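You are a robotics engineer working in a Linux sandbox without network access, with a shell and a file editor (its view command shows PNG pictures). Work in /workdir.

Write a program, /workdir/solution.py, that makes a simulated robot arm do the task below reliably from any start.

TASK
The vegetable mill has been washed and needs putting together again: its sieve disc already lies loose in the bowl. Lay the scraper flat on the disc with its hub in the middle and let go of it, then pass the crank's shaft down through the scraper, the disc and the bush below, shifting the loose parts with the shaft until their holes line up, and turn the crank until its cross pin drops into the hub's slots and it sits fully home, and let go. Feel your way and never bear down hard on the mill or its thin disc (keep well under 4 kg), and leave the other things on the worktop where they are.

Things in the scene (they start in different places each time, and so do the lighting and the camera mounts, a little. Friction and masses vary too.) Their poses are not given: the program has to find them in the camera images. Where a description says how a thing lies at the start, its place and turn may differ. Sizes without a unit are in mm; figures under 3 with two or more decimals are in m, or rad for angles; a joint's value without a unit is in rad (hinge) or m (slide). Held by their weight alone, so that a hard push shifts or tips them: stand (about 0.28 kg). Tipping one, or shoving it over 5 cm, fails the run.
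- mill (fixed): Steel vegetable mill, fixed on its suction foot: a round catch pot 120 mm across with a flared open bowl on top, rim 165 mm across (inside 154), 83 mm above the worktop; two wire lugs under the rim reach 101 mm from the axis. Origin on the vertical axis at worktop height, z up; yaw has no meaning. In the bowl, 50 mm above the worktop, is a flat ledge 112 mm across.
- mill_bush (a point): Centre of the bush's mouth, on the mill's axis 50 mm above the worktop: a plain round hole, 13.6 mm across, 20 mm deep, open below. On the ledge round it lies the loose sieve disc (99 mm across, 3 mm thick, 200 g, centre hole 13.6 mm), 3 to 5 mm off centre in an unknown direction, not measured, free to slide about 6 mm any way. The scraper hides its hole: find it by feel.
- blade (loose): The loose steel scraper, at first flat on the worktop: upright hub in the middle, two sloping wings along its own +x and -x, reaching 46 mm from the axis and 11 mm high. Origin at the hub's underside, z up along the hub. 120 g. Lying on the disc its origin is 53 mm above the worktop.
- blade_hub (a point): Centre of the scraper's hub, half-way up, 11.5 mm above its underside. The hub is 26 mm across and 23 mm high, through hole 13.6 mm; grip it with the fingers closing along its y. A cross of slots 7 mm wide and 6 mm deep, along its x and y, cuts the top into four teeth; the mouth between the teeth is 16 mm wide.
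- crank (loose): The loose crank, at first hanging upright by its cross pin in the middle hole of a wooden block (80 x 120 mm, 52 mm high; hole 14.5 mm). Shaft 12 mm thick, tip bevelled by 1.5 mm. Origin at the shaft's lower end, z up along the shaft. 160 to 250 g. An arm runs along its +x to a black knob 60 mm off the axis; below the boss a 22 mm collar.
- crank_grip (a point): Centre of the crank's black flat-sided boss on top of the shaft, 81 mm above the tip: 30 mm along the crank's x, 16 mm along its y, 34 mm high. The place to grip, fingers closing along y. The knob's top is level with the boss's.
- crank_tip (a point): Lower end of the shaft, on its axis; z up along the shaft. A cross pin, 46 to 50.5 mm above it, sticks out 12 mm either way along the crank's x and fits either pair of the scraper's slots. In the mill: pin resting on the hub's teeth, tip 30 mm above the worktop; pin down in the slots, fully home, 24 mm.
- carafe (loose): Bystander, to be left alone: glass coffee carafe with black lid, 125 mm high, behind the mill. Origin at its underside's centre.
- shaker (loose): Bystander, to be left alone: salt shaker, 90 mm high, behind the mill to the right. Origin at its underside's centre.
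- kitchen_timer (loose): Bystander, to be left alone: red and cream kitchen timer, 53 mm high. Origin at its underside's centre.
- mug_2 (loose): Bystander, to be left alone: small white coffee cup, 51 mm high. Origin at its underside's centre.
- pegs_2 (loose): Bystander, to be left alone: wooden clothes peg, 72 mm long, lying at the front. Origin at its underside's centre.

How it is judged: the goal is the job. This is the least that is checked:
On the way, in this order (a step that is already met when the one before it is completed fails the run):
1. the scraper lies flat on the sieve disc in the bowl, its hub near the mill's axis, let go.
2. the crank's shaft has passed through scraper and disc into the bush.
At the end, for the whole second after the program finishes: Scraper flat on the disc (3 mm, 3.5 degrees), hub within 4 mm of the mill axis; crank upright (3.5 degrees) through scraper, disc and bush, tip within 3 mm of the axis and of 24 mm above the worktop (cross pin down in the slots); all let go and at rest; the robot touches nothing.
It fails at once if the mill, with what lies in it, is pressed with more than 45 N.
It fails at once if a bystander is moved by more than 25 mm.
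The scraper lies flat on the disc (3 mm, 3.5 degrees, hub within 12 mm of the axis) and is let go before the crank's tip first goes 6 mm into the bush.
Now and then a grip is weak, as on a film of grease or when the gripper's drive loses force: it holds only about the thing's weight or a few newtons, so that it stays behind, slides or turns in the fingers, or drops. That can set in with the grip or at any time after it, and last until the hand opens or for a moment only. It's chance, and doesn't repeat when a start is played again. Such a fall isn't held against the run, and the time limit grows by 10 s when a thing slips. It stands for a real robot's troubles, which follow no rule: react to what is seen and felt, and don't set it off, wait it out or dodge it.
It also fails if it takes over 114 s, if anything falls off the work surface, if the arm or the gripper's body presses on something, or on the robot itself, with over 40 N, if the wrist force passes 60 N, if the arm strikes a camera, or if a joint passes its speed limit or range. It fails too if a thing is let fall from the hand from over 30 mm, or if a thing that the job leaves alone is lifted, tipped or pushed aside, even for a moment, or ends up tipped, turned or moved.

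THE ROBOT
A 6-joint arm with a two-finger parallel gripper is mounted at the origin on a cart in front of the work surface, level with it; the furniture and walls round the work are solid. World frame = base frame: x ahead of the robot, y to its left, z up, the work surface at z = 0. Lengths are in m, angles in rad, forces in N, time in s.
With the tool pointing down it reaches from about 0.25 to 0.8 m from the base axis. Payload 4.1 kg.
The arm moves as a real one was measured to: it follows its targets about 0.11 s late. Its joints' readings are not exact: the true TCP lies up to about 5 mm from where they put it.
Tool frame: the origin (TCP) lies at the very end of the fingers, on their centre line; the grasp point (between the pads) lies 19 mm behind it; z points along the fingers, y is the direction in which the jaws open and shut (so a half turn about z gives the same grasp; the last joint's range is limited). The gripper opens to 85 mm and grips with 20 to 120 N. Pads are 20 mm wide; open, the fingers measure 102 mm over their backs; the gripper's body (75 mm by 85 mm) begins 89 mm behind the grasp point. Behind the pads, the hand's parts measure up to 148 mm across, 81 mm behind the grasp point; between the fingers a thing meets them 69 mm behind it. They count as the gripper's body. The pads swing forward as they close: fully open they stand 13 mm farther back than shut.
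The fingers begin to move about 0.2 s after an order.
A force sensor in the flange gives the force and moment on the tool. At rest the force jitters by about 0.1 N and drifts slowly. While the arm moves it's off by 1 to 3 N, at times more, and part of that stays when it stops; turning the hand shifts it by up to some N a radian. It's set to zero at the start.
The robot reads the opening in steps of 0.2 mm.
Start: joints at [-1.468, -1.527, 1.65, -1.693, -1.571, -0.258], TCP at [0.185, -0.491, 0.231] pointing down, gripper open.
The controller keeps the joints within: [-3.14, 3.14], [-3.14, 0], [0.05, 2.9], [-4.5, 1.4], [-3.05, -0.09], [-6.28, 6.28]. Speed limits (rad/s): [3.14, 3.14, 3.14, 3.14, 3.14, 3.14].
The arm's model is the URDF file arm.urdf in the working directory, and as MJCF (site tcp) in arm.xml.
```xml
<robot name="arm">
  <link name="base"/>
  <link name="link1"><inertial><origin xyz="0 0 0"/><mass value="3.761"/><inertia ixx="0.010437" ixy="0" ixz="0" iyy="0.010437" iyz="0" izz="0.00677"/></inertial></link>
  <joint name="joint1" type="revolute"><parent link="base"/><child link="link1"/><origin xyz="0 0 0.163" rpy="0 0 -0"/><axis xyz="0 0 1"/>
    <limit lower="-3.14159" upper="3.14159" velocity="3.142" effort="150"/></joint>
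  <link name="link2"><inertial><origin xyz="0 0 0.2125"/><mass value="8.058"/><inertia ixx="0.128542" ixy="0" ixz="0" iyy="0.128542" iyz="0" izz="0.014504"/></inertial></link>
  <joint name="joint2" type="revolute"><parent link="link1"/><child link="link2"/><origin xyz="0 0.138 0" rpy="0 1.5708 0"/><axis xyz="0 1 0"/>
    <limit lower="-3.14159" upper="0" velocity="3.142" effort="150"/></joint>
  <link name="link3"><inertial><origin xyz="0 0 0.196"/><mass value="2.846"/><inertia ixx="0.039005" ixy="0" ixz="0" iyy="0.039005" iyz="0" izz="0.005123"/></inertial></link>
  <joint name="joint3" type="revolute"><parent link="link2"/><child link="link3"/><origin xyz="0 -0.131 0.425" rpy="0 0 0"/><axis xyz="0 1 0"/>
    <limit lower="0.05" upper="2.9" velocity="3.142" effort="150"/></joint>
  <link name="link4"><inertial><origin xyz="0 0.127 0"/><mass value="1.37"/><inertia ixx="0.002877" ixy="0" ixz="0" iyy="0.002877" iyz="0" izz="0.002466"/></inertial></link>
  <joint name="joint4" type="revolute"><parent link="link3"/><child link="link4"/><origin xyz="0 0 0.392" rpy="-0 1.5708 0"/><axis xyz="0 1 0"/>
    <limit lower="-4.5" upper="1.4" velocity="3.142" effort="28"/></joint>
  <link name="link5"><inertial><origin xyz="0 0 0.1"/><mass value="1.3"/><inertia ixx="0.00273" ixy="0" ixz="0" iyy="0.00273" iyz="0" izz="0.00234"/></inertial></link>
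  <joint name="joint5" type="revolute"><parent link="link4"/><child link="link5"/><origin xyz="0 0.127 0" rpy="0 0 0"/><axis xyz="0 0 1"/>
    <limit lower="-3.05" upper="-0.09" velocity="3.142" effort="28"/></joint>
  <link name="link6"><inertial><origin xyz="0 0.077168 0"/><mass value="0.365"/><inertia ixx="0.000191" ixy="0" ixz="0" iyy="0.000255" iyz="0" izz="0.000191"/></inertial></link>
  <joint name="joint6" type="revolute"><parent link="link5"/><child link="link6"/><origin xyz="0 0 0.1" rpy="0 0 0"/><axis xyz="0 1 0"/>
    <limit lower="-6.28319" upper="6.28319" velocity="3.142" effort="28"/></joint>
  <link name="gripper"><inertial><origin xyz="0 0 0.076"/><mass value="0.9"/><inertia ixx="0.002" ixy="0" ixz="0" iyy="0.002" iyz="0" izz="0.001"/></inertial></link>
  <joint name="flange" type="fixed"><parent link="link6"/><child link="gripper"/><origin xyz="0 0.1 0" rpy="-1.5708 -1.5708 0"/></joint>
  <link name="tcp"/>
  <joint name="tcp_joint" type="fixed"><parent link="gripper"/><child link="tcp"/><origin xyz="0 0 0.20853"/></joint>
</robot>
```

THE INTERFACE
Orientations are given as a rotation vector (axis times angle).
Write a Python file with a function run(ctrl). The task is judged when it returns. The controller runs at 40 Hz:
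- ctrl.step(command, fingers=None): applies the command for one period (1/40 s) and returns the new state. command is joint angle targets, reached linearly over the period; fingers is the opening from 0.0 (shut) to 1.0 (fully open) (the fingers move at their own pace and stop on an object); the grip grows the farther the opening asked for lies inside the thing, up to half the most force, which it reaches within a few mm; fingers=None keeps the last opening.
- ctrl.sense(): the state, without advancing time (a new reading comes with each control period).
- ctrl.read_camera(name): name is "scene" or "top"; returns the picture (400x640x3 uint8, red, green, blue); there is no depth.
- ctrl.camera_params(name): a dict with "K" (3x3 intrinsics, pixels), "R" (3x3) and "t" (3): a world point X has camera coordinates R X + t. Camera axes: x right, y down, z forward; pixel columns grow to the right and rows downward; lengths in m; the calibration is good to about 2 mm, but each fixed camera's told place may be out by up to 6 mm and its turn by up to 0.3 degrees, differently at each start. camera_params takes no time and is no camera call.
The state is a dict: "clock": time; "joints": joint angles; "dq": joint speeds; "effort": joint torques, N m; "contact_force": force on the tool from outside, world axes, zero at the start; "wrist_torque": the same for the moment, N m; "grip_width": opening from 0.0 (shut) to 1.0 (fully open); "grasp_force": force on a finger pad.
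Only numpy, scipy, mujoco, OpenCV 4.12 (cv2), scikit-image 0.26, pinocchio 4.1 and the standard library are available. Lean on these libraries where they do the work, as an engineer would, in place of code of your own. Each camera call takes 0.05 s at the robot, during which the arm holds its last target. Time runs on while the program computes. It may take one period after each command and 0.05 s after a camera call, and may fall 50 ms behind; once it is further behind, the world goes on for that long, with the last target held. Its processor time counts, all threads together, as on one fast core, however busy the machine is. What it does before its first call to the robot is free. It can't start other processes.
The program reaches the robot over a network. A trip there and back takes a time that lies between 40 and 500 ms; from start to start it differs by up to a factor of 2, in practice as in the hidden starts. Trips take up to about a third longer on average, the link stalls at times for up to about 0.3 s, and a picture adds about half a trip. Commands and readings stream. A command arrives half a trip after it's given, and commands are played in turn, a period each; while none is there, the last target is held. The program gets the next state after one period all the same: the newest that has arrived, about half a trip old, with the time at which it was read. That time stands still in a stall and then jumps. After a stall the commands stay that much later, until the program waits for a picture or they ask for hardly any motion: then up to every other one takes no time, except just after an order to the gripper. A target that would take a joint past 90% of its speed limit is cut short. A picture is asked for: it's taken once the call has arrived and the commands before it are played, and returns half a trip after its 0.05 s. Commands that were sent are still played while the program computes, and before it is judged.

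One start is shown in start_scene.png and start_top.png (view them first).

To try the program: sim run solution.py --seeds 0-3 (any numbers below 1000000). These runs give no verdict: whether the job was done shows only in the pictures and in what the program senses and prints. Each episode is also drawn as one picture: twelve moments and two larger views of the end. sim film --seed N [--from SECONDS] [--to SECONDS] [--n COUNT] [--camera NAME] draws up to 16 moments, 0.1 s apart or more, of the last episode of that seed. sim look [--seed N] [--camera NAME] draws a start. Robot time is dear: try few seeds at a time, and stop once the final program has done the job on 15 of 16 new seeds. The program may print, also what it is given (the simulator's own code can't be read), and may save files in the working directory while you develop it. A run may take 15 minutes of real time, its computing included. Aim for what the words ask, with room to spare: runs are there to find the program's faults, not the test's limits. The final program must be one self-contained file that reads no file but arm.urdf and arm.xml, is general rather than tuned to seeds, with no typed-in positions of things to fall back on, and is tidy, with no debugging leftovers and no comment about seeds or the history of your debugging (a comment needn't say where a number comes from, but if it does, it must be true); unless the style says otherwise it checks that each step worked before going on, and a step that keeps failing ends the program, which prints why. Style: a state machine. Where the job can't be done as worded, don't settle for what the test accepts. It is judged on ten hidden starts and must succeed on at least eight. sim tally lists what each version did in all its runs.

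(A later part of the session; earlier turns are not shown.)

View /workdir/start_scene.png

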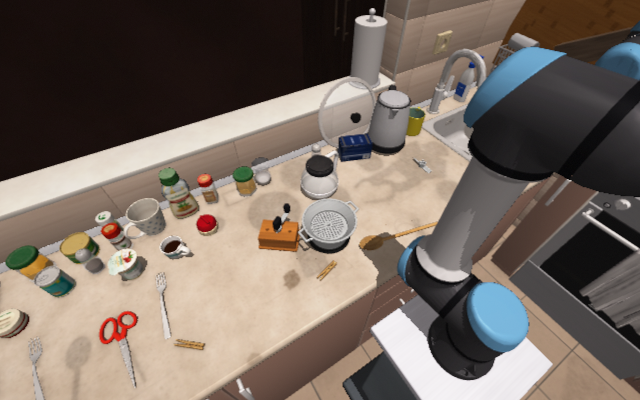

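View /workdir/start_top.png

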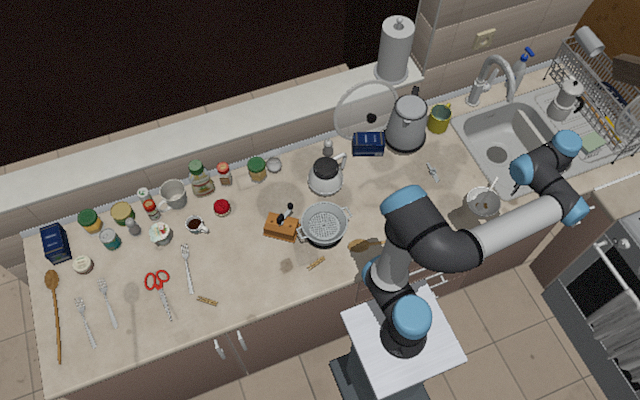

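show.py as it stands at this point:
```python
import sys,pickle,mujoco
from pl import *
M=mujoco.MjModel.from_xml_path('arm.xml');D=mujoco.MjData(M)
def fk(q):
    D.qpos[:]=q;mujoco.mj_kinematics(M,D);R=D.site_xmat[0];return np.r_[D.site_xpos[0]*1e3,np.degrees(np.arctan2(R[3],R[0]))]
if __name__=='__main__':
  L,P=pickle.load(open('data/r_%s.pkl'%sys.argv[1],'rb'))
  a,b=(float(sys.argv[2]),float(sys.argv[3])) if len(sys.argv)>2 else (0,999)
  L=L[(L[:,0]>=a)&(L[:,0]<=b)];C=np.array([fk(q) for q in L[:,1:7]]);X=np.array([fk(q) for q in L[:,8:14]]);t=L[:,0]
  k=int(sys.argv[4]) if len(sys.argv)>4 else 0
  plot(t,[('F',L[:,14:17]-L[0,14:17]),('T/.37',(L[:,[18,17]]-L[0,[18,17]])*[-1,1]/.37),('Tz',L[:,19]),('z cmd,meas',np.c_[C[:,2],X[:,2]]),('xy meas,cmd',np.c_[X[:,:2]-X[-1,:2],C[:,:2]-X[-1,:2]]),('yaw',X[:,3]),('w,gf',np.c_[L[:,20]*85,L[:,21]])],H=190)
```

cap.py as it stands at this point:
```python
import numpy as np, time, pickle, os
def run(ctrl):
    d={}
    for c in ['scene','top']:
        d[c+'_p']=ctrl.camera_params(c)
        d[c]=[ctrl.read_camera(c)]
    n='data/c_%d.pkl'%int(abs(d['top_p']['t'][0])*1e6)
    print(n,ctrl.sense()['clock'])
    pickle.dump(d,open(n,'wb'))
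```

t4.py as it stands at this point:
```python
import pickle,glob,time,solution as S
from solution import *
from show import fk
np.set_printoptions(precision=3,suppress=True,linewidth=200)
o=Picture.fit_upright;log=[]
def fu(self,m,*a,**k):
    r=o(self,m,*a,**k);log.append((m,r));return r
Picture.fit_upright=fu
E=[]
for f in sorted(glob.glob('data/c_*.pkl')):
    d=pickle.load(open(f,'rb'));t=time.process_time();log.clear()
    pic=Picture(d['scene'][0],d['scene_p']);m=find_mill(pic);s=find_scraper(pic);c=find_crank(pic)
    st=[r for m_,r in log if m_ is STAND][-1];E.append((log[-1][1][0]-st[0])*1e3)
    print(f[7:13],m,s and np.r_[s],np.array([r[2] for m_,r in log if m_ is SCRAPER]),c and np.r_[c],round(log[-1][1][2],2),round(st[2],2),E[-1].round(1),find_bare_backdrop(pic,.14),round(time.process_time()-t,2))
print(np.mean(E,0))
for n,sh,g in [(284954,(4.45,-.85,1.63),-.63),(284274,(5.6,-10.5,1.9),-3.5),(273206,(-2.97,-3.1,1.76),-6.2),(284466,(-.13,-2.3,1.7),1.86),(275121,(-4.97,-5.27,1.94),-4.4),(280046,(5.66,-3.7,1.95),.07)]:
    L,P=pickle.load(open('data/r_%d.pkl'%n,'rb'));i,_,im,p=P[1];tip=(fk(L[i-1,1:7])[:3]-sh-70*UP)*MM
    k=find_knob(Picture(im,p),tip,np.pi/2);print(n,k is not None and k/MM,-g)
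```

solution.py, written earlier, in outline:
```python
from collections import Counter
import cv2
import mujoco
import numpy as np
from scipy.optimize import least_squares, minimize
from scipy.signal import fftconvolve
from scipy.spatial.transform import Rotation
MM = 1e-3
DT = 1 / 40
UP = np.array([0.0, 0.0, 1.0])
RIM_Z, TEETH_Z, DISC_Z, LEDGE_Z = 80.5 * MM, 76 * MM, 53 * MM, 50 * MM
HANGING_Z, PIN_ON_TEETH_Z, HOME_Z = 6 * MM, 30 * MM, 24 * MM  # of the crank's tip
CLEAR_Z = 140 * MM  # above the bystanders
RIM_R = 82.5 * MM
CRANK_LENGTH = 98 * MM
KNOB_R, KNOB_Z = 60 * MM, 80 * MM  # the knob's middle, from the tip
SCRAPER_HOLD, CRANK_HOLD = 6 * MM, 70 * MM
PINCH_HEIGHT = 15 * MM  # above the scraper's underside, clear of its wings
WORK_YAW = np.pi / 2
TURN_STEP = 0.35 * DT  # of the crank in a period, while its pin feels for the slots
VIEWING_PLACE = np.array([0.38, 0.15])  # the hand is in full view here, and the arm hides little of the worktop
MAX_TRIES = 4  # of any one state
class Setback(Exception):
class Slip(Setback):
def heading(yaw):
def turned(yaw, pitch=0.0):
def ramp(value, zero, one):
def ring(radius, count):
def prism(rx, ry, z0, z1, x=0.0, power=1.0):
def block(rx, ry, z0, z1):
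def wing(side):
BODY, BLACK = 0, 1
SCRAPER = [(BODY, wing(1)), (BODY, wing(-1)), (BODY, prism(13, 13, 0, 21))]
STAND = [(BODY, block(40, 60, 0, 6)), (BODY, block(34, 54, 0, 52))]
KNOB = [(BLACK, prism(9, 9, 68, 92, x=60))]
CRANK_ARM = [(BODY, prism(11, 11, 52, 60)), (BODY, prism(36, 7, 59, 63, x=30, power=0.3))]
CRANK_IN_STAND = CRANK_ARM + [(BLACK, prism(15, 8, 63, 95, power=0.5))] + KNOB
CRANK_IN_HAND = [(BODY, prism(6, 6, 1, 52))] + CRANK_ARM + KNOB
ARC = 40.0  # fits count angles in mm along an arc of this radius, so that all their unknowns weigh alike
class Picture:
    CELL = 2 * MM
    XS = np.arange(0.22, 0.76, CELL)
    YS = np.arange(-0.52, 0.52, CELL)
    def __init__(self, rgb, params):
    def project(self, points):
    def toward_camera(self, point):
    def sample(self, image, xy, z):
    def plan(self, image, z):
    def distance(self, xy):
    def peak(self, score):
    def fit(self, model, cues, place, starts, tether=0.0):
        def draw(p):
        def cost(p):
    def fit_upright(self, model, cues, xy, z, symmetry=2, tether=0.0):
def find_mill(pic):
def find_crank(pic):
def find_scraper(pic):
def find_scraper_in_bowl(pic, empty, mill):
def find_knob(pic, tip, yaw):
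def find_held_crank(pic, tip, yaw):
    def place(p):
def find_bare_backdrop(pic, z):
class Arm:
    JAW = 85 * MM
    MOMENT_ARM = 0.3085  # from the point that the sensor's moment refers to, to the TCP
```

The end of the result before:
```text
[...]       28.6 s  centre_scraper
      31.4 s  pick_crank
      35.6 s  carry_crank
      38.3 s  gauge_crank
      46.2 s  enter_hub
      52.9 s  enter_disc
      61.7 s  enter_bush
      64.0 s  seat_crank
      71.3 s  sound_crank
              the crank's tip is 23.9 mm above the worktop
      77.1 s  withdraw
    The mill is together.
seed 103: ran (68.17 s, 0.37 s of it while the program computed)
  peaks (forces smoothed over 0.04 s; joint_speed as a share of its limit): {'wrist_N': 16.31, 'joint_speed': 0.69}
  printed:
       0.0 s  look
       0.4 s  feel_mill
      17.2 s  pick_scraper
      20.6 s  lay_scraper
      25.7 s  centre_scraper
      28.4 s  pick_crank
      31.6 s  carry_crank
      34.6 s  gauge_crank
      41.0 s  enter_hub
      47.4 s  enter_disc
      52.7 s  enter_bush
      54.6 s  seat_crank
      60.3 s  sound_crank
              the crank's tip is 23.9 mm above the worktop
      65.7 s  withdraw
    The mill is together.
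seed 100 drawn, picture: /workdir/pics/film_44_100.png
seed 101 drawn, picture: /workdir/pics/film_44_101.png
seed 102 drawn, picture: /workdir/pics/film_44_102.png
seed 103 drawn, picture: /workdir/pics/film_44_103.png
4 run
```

```bash
cd /workdir; cat > t6.py <<'E'
import pickle,glob
from solution import *
np.set_printoptions(precision=1,suppress=True)
for f in sorted(glob.glob('data/r_*.pkl')):
    L,P=pickle.load(open(f,'rb'))
    if len(P)<2:continue
    R=[]
    for p in (P[0],P[-1]):
        pic=Picture(*p[2:]);xy=R[0][0] if R else pic.peak(cv2.GaussianBlur(pic.plan(pic.wood,.035),(0,0),14))
        for _ in range(2):r=pic.fit_upright(STAND,[pic.wood],xy,0.);xy=r[0]
        R.append(r)
    print(f,(R[1][0]-R[0][0])*1e3,round(np.degrees((R[1][1]-R[0][1]+np.pi/2)%np.pi-np.pi/2),1),round(R[0][2],2),round(R[1][2],2))
E
python t6.py; cat > ends.py <<'E'
import cv2,sys,glob,numpy as np
J=[]
for s in sys.argv[1:]:
    f=max(glob.glob('pics/film_*_%s.png'%s),key=lambda f:int(f.split('_')[1]));im=cv2.imread(f)
    a=cv2.resize(im[55:175,70:250],(540,360),interpolation=cv2.INTER_CUBIC);b=cv2.resize(im[785:1025,740:1100],(540,360),interpolation=cv2.INTER_CUBIC)
    cv2.putText(a,s,(5,25),0,.8,(0,255,0),2);J.append(np.hstack([a,b]))
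cv2.imwrite('z.png',np.vstack([np.hstack(J[i:i+2]) for i in range(0,len(J),2)]))
E
python ends.py 100 101 102 103; sim run solution.py --seeds 104-107 | grep -vE "  (look|feel_mill|centre_scraper|enter_bush|enter_hub|withdraw)$"
```

View /workdir/z.png

```text
data/r_255107.pkl [-0.   0.1] -0.0 0.72 0.72
data/r_263976.pkl [ 0.7 -0.7] -1.5 0.8 0.92
data/r_268474.pkl [ 0.4 -0.9] 0.4 0.77 0.93
data/r_269239.pkl [-0.6  0.3] 0.3 0.84 0.94
data/r_271811.pkl [0.1 0.2] 0.0 0.78 0.91
data/r_273206.pkl [0.2 0. ] -0.1 0.86 0.94
data/r_275121.pkl [-0.   0.1] 0.6 0.83 0.94
data/r_276926.pkl [-0.   0.2] 1.2 0.78 0.91
data/r_278094.pkl [ 0.1 -0.3] 0.2 0.87 0.92
data/r_278867.pkl [21.6 15.7] 51.5 0.85 0.55
data/r_280046.pkl [0.8 2.3] 2.5 0.73 0.84
data/r_280947.pkl [0.  0.2] 0.1 0.8 0.92
data/r_284274.pkl [-0.4 -0.6] 0.4 0.87 0.94
data/r_284466.pkl [ 0.7 -1.7] 0.6 0.76 0.9
data/r_284630.pkl [0.3 0.4] 0.0 0.86 0.93
data/r_284954.pkl [-0.1  0.1] -0.2 0.79 0.88
data/r_285851.pkl [-1.5  1.6] 1.3 0.63 0.74
seed 104: ran (71.12 s, 0.47 s of it while the program computed)
  peaks (forces smoothed over 0.04 s; joint_speed as a share of its limit): {'wrist_N': 15.7, 'joint_speed': 0.68}
  printed:
      16.7 s  pick_scraper
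      19.9 s  lay_scraper
      27.8 s  pick_crank
      31.1 s  carry_crank
      34.5 s  gauge_crank
      47.5 s  enter_disc
      57.3 s  seat_crank
      63.4 s  sound_crank
              the crank's tip is 23.9 mm above the worktop
    The mill is together.
seed 105: ran (70.42 s, 0.53 s of it while the program computed)
  peaks (forces smoothed over 0.04 s; joint_speed as a share of its limit): {'wrist_N': 17.75, 'joint_speed': 0.66}
  printed:
      16.0 s  pick_scraper
              setback: the grip has given way
      19.4 s  pick_scraper
              setback: the grip has given way
      21.9 s  pick_scraper
      24.3 s  lay_scraper
      32.4 s  pick_crank
      35.7 s  carry_crank
      38.4 s  gauge_crank
      51.0 s  enter_disc
      56.7 s  seat_crank
      62.8 s  sound_crank
              the crank's tip is 24.0 mm above the worktop
    The mill is together.
seed 106: ran (72.12 s, 0.49 s of it while the program computed)
  peaks (forces smoothed over 0.04 s; joint_speed as a share of its limit): {'wrist_N': 16.01, 'joint_speed': 0.67}
  printed:
      16.6 s  pick_scraper
      20.4 s  lay_scraper
      28.7 s  pick_crank
      32.6 s  carry_crank
      37.0 s  gauge_crank
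      51.0 s  enter_disc
      57.1 s  seat_crank
      63.9 s  sound_crank
              the crank's tip is 24.0 mm above the worktop
    The mill is together.
seed 107: ran (75.38 s, 0.62 s of it while the program computed)
  peaks (forces smoothed over 0.04 s; joint_speed as a share of its limit): {'wrist_N': 16.92, 'joint_speed': 0.69}
  printed:
              setback: the scraper is not to be seen
       0.5 s  step_aside
      19.8 s  pick_scraper
              setback: the grip has given way
      23.3 s  pick_scraper
      25.8 s  lay_scraper
      34.0 s  pick_crank
      37.8 s  carry_crank
      41.0 s  gauge_crank
      54.3 s  enter_disc
      60.8 s  seat_crank
      67.4 s  sound_crank
              the crank's tip is 24.0 mm above the worktop
    The mill is together.
seed 104 drawn, picture: /workdir/pics/film_48_104.png
seed 105 drawn, picture: /workdir/pics/film_48_105.png
seed 106 drawn, picture: /workdir/pics/film_48_106.png
seed 107 drawn, picture: /workdir/pics/film_48_107.png
4 run
```

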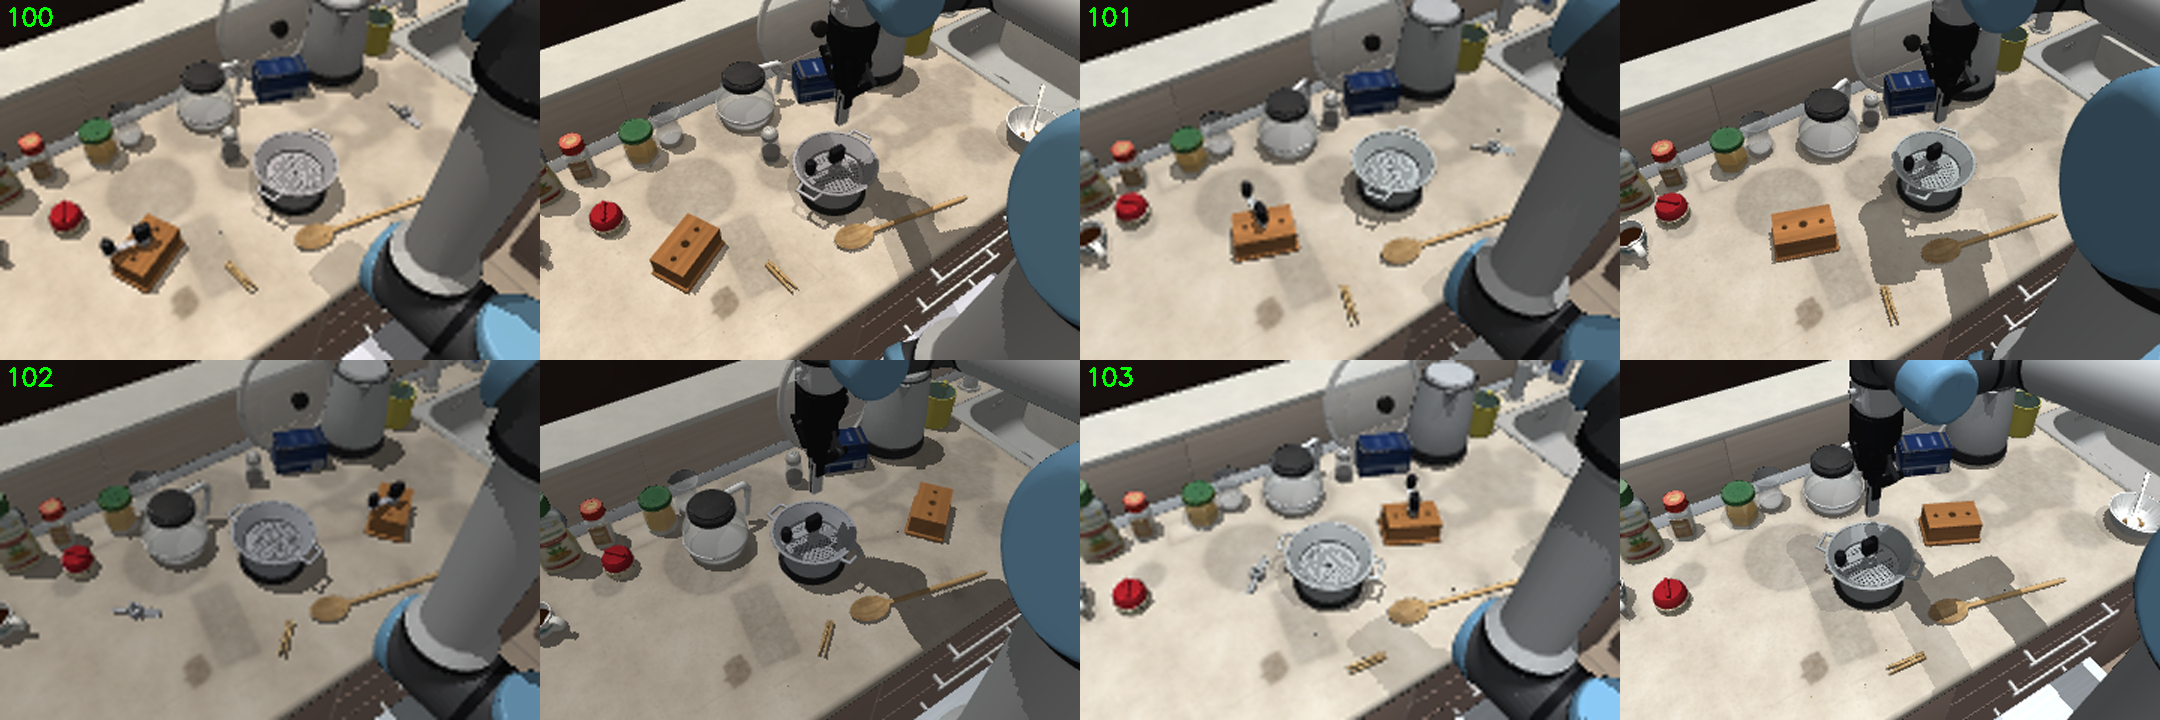

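```bash
cd /workdir; python -c "
from show import *
np.set_printoptions(precision=2,suppress=True,linewidth=200)
for n,a,b in ((278867,19.7,21.1),(284630,28.5,30.)):
  L,P=pickle.load(open('data/r_%d.pkl'%n,'rb'));L=L[(L[:,0]>a)&(L[:,0]<b)][::2]
  print(np.c_[L[:,0],L[:,16],L[:,20]*85,L[:,21],[fk(q)[2] for q in L[:,8:14]]])
"; python ends.py 13 107 105 106; cat > cap.py <<'E'
import pickle
def run(ctrl):
    pickle.dump(dict(scene=[ctrl.read_camera('scene')],scene_p=ctrl.camera_params('scene')),open('data/c_x107.pkl','wb'))
E
sim run cap.py --seeds 107; python t4.py | grep x107
```

View /workdir/z.png

```text
[[19.72 -0.25 55.01  0.    9.  ]
 [19.77  0.12 55.01  0.    8.11]
 [19.81  0.45 55.01  0.    7.86]
 [19.87  0.78 50.33  0.    7.78]
 [19.91  0.63 44.14  0.    7.76]
 [19.96  0.87 36.62  0.    7.76]
 [20.01  0.91 29.26  0.    7.76]
 [20.07 16.2  21.07 45.11  8.06]
 [20.11  7.45 19.9  60.6   8.31]
 [20.17  8.4  19.9  60.65  8.3 ]
 [20.21  8.21 19.9  60.65  8.3 ]
 [20.24  5.48 19.9  60.65  8.27]
 [20.32 -0.98 23.58 18.66  8.13]
 [20.37  1.11 24.41  5.6   7.89]
 [20.41  0.88 24.41  5.13  7.87]
 [20.46  0.03 24.58  3.31  7.9 ]
 [20.52 -0.35 24.58  3.25  8.56]
 [20.56 -0.94 24.58  3.14  9.73]
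 [20.61 -0.57 24.58  2.9  11.91]
 [20.67 -0.47 24.58  2.44 14.92]
 [20.71  0.03 24.41  2.78 16.88]
 [20.77  1.28 21.74  1.55 18.71]
 [20.82 -0.79 20.57  6.58 19.42]
 [20.87 -0.57 21.07  3.4  19.65]
 [20.92 -0.59 21.24  2.66 19.74]
 [20.97 -0.6  21.24  2.65 19.77]
 [21.02 -0.38 21.24  2.65 19.77]
 [21.06 -0.32 21.24  3.2  19.78]]
[[28.51 -0.3  55.01  0.    9.02]
 [28.56  0.07 55.01  0.    7.95]
 [28.6   0.12 55.01  0.    7.64]
 [28.67  0.34 51.5   0.    7.53]
 [28.71  0.5  45.31  0.    7.52]
 [28.76  0.5  37.96  0.    7.52]
 [28.8   0.84 31.77  0.54  7.53]
 [28.84  1.35 25.42  0.53  7.56]
 [28.91  7.06 20.07 60.74  8.09]
 [28.96  7.31 20.07 60.73  8.07]
 [29.01  7.38 20.07 60.73  8.08]
 [29.06  7.18 20.07 60.73  8.08]
 [29.09  7.33 20.07 60.73  8.08]
 [29.16  7.2  20.07 60.73  8.08]
 [29.22  5.22 20.07 60.63  8.1 ]
 [29.26 -0.71 20.07 60.08  8.2 ]
 [29.29 -1.79 20.07 60.03  8.45]
 [29.29 -1.79 20.07 60.03  8.45]
 [29.29 -1.79 20.07 60.03  8.45]
 [29.29 -1.79 20.07 60.03  8.45]
 [29.51 -0.04 21.24 46.59 16.37]
 [29.55 -0.66 22.41 31.19 16.77]
 [29.61 -0.99 22.41 31.19 16.94]
 [29.65 -1.31 22.41 31.18 17.25]
 [29.71 -0.6  22.41 31.19 18.27]
 [29.76 -0.55 22.41 31.19 18.97]
 [29.81 -0.98 22.41 31.18 19.29]
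 [29.86 -0.88 22.41 31.18 19.4 ]
 [29.91 -1.12 22.41 31.18 19.43]
 [29.96 -1.02 22.07 34.71 19.43]]
seed 107: ran (1.6 s)
  peaks (forces smoothed over 0.04 s; joint_speed as a share of its limit): {'wrist_N': 0.04, 'joint_speed': 0.0}
1 run
x107.p [ 0.533 -0.064] None [0.474 0.553 0.3  ] [0.396 0.302 0.487] 0.72 0.85 [-0.2 -0.6] [0.368 0.182] 0.39
```

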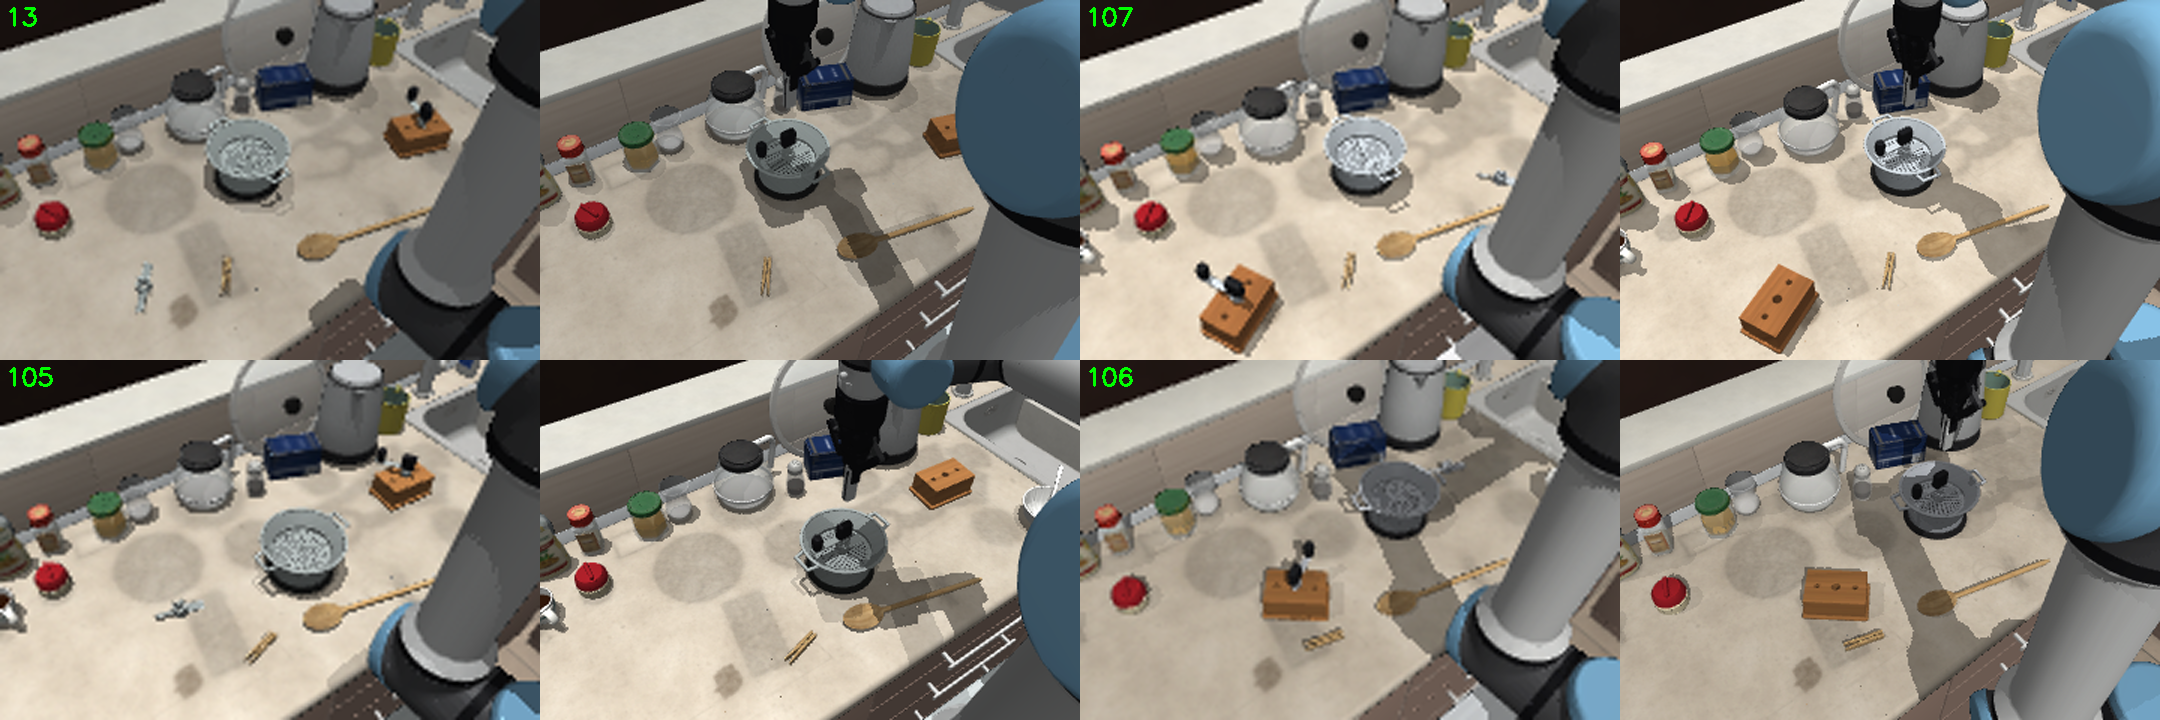

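```bash
cd /workdir; mkdir -p looks; for s in $(seq 200 239); do f=$(sim look --seed $s | awk '{print $2}'); mv $f looks/s$s.png; done; cat > t7.py <<'E'
import pickle,glob
from solution import *
np.set_printoptions(precision=3,suppress=True)
Ps=[pickle.load(open(f,'rb')) for f in sorted(glob.glob('data/c_2*.pkl'))]
p=dict(K=Ps[0]['scene_p']['K'],R=Rotation.from_matrix([d['scene_p']['R'] for d in Ps]).mean().as_matrix(),t=np.mean([d['scene_p']['t'] for d in Ps],0))
J=[]
for f in sorted(glob.glob('looks/s*.png')):
    im=cv2.imread(f);pic=Picture(im[...,::-1],p);m,s,c=find_mill(pic),find_scraper(pic),find_crank(pic)
    if m is None or not s or not c:print(f,m,s,c)
    for r,z,col in ((m is not None and (m,0),.08,(255,0,0)),(s,.005,(0,255,0)),(c,.09,(255,255,0))):
        if r: cv2.line(im,*[tuple(pic.project(np.r_[r[0],z]+k*heading(r[1])).round().astype(int)) for k in (0,.06)],col,1)
    im=im[125:335,190:470].copy();cv2.putText(im,f[7:10],(3,15),0,.5,(0,255,0));J.append(im)
cv2.imwrite('z.png',np.vstack([np.hstack(J[i:i+7]+[J[0]*0]*(7-len(J[i:i+7]))) for i in range(0,40,7)]))
for d in Ps:
    a,b=Picture(d['scene'][0],d['scene_p']),Picture(d['top'][0],d['top_p']);ma,mb=find_mill(a),find_mill(b);sa,sb=find_scraper(a),find_scraper(b)
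    print(mb is not None and (mb-ma)*1e3,sa[0],sb and mb is not None and ((sb[0]-mb+ma-sa[0])*1e3,round(sb[1]-sa[1],2)))
E
python t7.py
```

View /workdir/z.png

```text
looks/s209.png [0.538 0.033] None (array([0.483, 0.376]), np.float64(-0.3855932258815976))
looks/s210.png [ 0.494 -0.039] None (array([0.54 , 0.274]), np.float64(0.8016022007476005))
looks/s217.png [ 0.501 -0.08 ] None (array([0.526, 0.343]), np.float64(0.8641821537055485))
looks/s229.png [ 0.477 -0.082] (array([0.546, 0.379]), np.float64(-0.43586699446000676)) None
looks/s239.png [ 0.512 -0.065] (array([0.555, 0.317]), np.float64(-1.627039067674525)) None
[-2.82  -1.808] [ 0.404 -0.288] None
[-1.799  4.617] [0.526 0.296] (array([ 2.525, -0.983]), np.float64(-0.01))
[-6.577  1.388] [0.613 0.215] (array([ 0.309, -1.184]), np.float64(0.0))
[ 7.213 -1.562] [ 0.398 -0.222] None
[-2.264 -5.363] [ 0.456 -0.348] None
[-11.005  -2.6  ] [ 0.518 -0.258] None
[-5.42   3.005] [0.377 0.256] (array([ 2.192, -1.769]), np.float64(0.01))
[7.227 1.813] [0.445 0.302] (array([ 1.65 , -1.793]), np.float64(0.01))
[10.69   1.035] [0.407 0.227] (array([-0.142, -0.288]), np.float64(0.02))
[-9.253  9.042] [0.56  0.265] (array([ 1.355, -0.891]), np.float64(-0.0))
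[-10.157  -0.65 ] [ 0.571 -0.411] (array([-0.811,  3.57 ]), np.float64(-0.01))
[11.719 -6.522] [ 0.381 -0.239] None
[-13.578   1.986] [0.431 0.335] (array([ 5.15 , -2.909]), np.float64(-0.01))
[5.793 0.019] [ 0.457 -0.31 ] None
```

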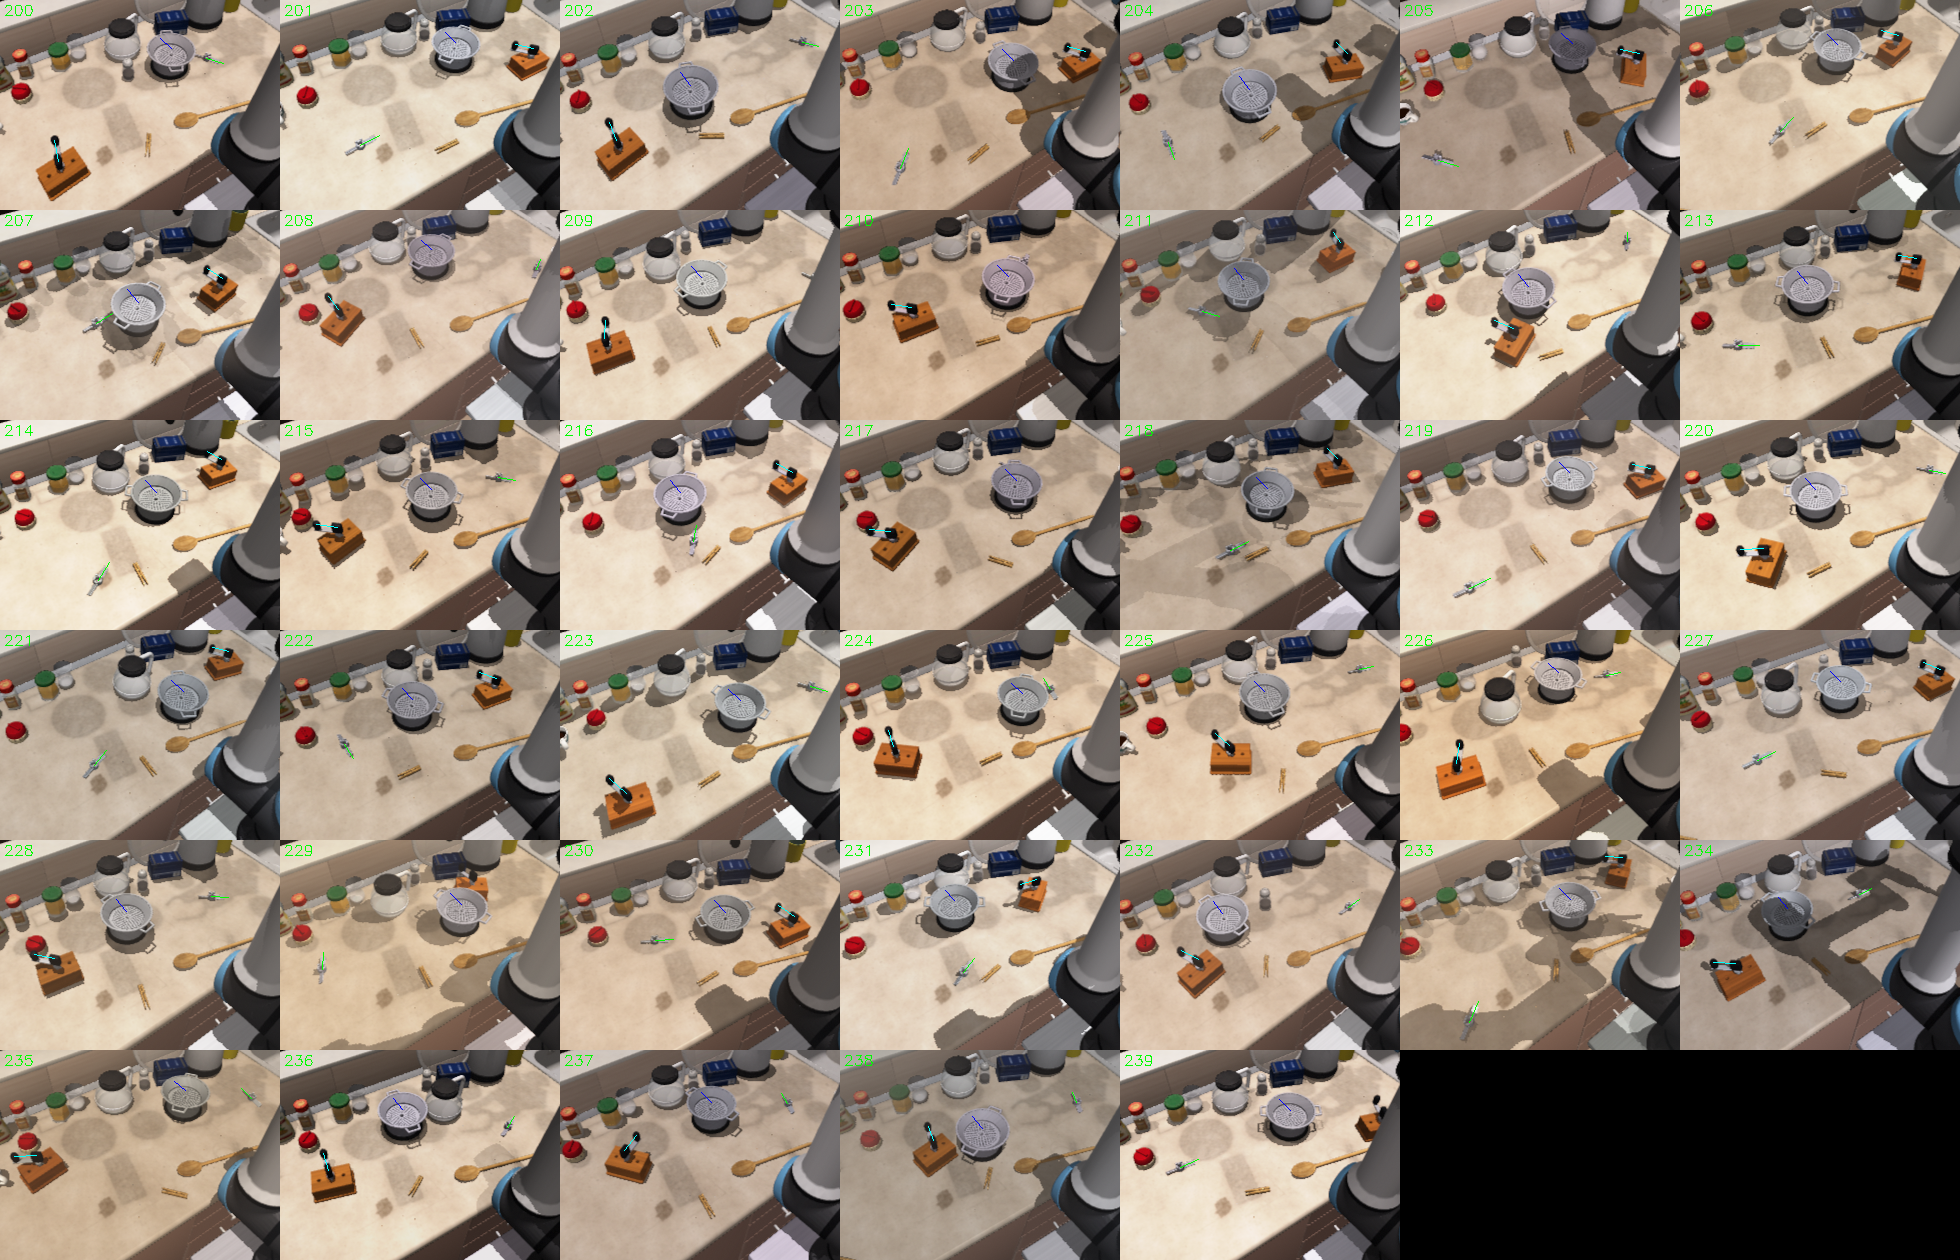

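```bash
cd /workdir; (cat solution.py; cat <<'E'
def run(ctrl):
    import pickle
    a=Arm(ctrl);V=[]
    for xy in (None,(0.38,0.15),(0.33,0.31)):
        if xy:a.travel(np.r_[xy,.231],a.yaw);a.settle()
        V+=[(ctrl.read_camera(c),ctrl.camera_params(c)) for c in('scene','top')]
    n='data/v_%d.pkl'%int(abs(V[1][1]['t'][0])*1e6);print(n);pickle.dump(V,open(n,'wb'))
E
) > cap.py; for s in 210 217 224 229 239; do sim run cap.py --seeds $s | grep -E "data/|ran" | paste - -; done
cat > t8.py <<'E'
import pickle,glob
from solution import *
np.set_printoptions(precision=3,suppress=True,linewidth=200)
o=Picture.fit_upright;log=[]
def fu(self,m,*a,**k):
    r=o(self,m,*a,**k);log.append((m,r));return r
Picture.fit_upright=fu
R=[]
for f in sorted(glob.glob('data/v_*.pkl')):
    V=pickle.load(open(f,'rb'));J=[];M=[find_mill(Picture(*v)) for v in V[:2]];print(f,M)
    for k,v in enumerate(V):
        log.clear();pic=Picture(*v);s,c=find_scraper(pic),find_crank(pic);d=M[0]-M[k%2]
        print('  ',k,s and np.r_[s[0]+d,s[1]],np.array([r[2] for m,r in log if m is SCRAPER]),c and np.r_[c[0]+d,c[1]],np.array([log[-2][1][2],log[-1][1][2]]),s and round(np.linalg.norm(s[0]+d-M[0]),3))
        J.append(v[0][110:330,210:510,::-1])
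    R.append(np.hstack(J))
cv2.imwrite('z.png',np.vstack(R))
E
python t8.py
```

View /workdir/z.png

```text
seed 210: ran (7.81 s)	    data/v_254210.pkl
seed 217: ran (7.93 s)	    data/v_276455.pkl
seed 224: ran (6.72 s)	    data/v_275969.pkl
seed 229: ran (7.72 s)	    data/v_290817.pkl
seed 239: ran (7.57 s)	    data/v_241069.pkl
data/v_241069.pkl [array([ 0.514, -0.069]), array([ 0.517, -0.078])]
   0 [ 0.555  0.316 -1.635] [0.687 0.434 0.367] None [0.55  0.118] 0.387
   1 [ 0.557  0.317 -1.663] [0.662 0.499 0.366] None [0.337 0.045] 0.388
   2 [ 0.555  0.317 -1.642] [0.701 0.51  0.404] [ 0.339 -0.307 -0.471] [0.849 0.651] 0.388
   3 [ 0.557  0.317 -1.643] [0.663 0.554 0.366] [ 0.339 -0.308 -0.469] [0.834 0.478] 0.388
   4 None [0.453] [ 0.339 -0.307 -0.471] [0.853 0.605] None
   5 None [0.365 0.442 0.542] [ 0.339 -0.308 -0.471] [0.836 0.509] None
data/v_254210.pkl [array([ 0.468, -0.035]), array([ 0.47, -0.05])]
   0 None [0.4 0.5] [0.505 0.273 0.823] [0.83  0.759] None
   1 [ 0.551 -0.179 -0.977] [0.6   0.422 0.344] [0.504 0.272 0.852] [0.79  0.622] 0.166
   2 None [0.403 0.524] [0.505 0.272 0.83 ] [0.827 0.761] None
   3 None [0.497 0.357 0.392] [0.505 0.271 0.867] [0.785 0.59 ] None
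   4 None [0.394 0.548] None [0.443 0.203] None
   5 [ 0.55  -0.177 -0.977] [0.681 0.39  0.35 ] None [0.083 0.259] 0.164
data/v_275969.pkl [array([ 0.474, -0.086]), array([ 0.468, -0.083])]
   0 [ 0.488 -0.239 -0.328] [0.343 0.426 0.656] [ 0.504  0.344 -0.163] [0.874 0.632] 0.153
   1 None [0.387 0.256 0.349] [ 0.506  0.342 -0.171] [0.539 0.322] None
   2 None [0.352 0.462 0.495] [ 0.504  0.344 -0.174] [0.874 0.644] None
   3 [ 0.581 -0.232 -3.063] [0.541 0.468 0.44 ] [ 0.506  0.342 -0.182] [0.551 0.329] 0.18
   4 None [0.355 0.464 0.499] [ 0.504  0.344 -0.164] [0.858 0.637] None
   5 [ 0.487 -0.24  -0.309] [0.717 0.552 0.468] None [0.317 0.157] 0.154
data/v_276455.pkl [array([ 0.494, -0.069]), array([ 0.497, -0.065])]
   0 None [0.385] [0.519 0.349 0.86 ] [0.84  0.753] None
   1 None [0.434 0.334 0.523] [0.519 0.348 0.878] [0.799 0.574] None
   2 None [0.427 0.514] [0.518 0.349 0.86 ] [0.84  0.751] None
   3 None [0.512 0.495 0.38 ] [0.519 0.348 0.882] [0.797 0.573] None
   4 None [0.432 0.518] [0.518 0.349 0.86 ] [0.761 0.752] None
   5 None [0.498 0.466 0.507] None [0.509 0.186] None
data/v_290817.pkl [array([ 0.496, -0.087]), array([ 0.483, -0.076])]
   0 [ 0.561  0.384 -0.412] [0.768 0.487 0.478] None [0.431 0.286] 0.475
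   1 [ 0.56   0.38  -0.414] [0.732 0.549 0.454] [ 0.585 -0.205  0.077] [0.624 0.503] 0.472
   2 [ 0.56   0.384 -0.411] [0.771 0.625 0.509] None [0.43  0.066] 0.476
   3 [ 0.56   0.38  -0.421] [0.732 0.549 0.489] None [ 0.072 -0.001] 0.472
   4 [ 0.561  0.384 -0.404] [0.769 0.341 0.461] None [0.431 0.279] 0.475
   5 [ 0.56   0.38  -0.405] [0.731 0.503 0.543] [ 0.585 -0.205  0.095] [0.617 0.5  ] 0.472
```

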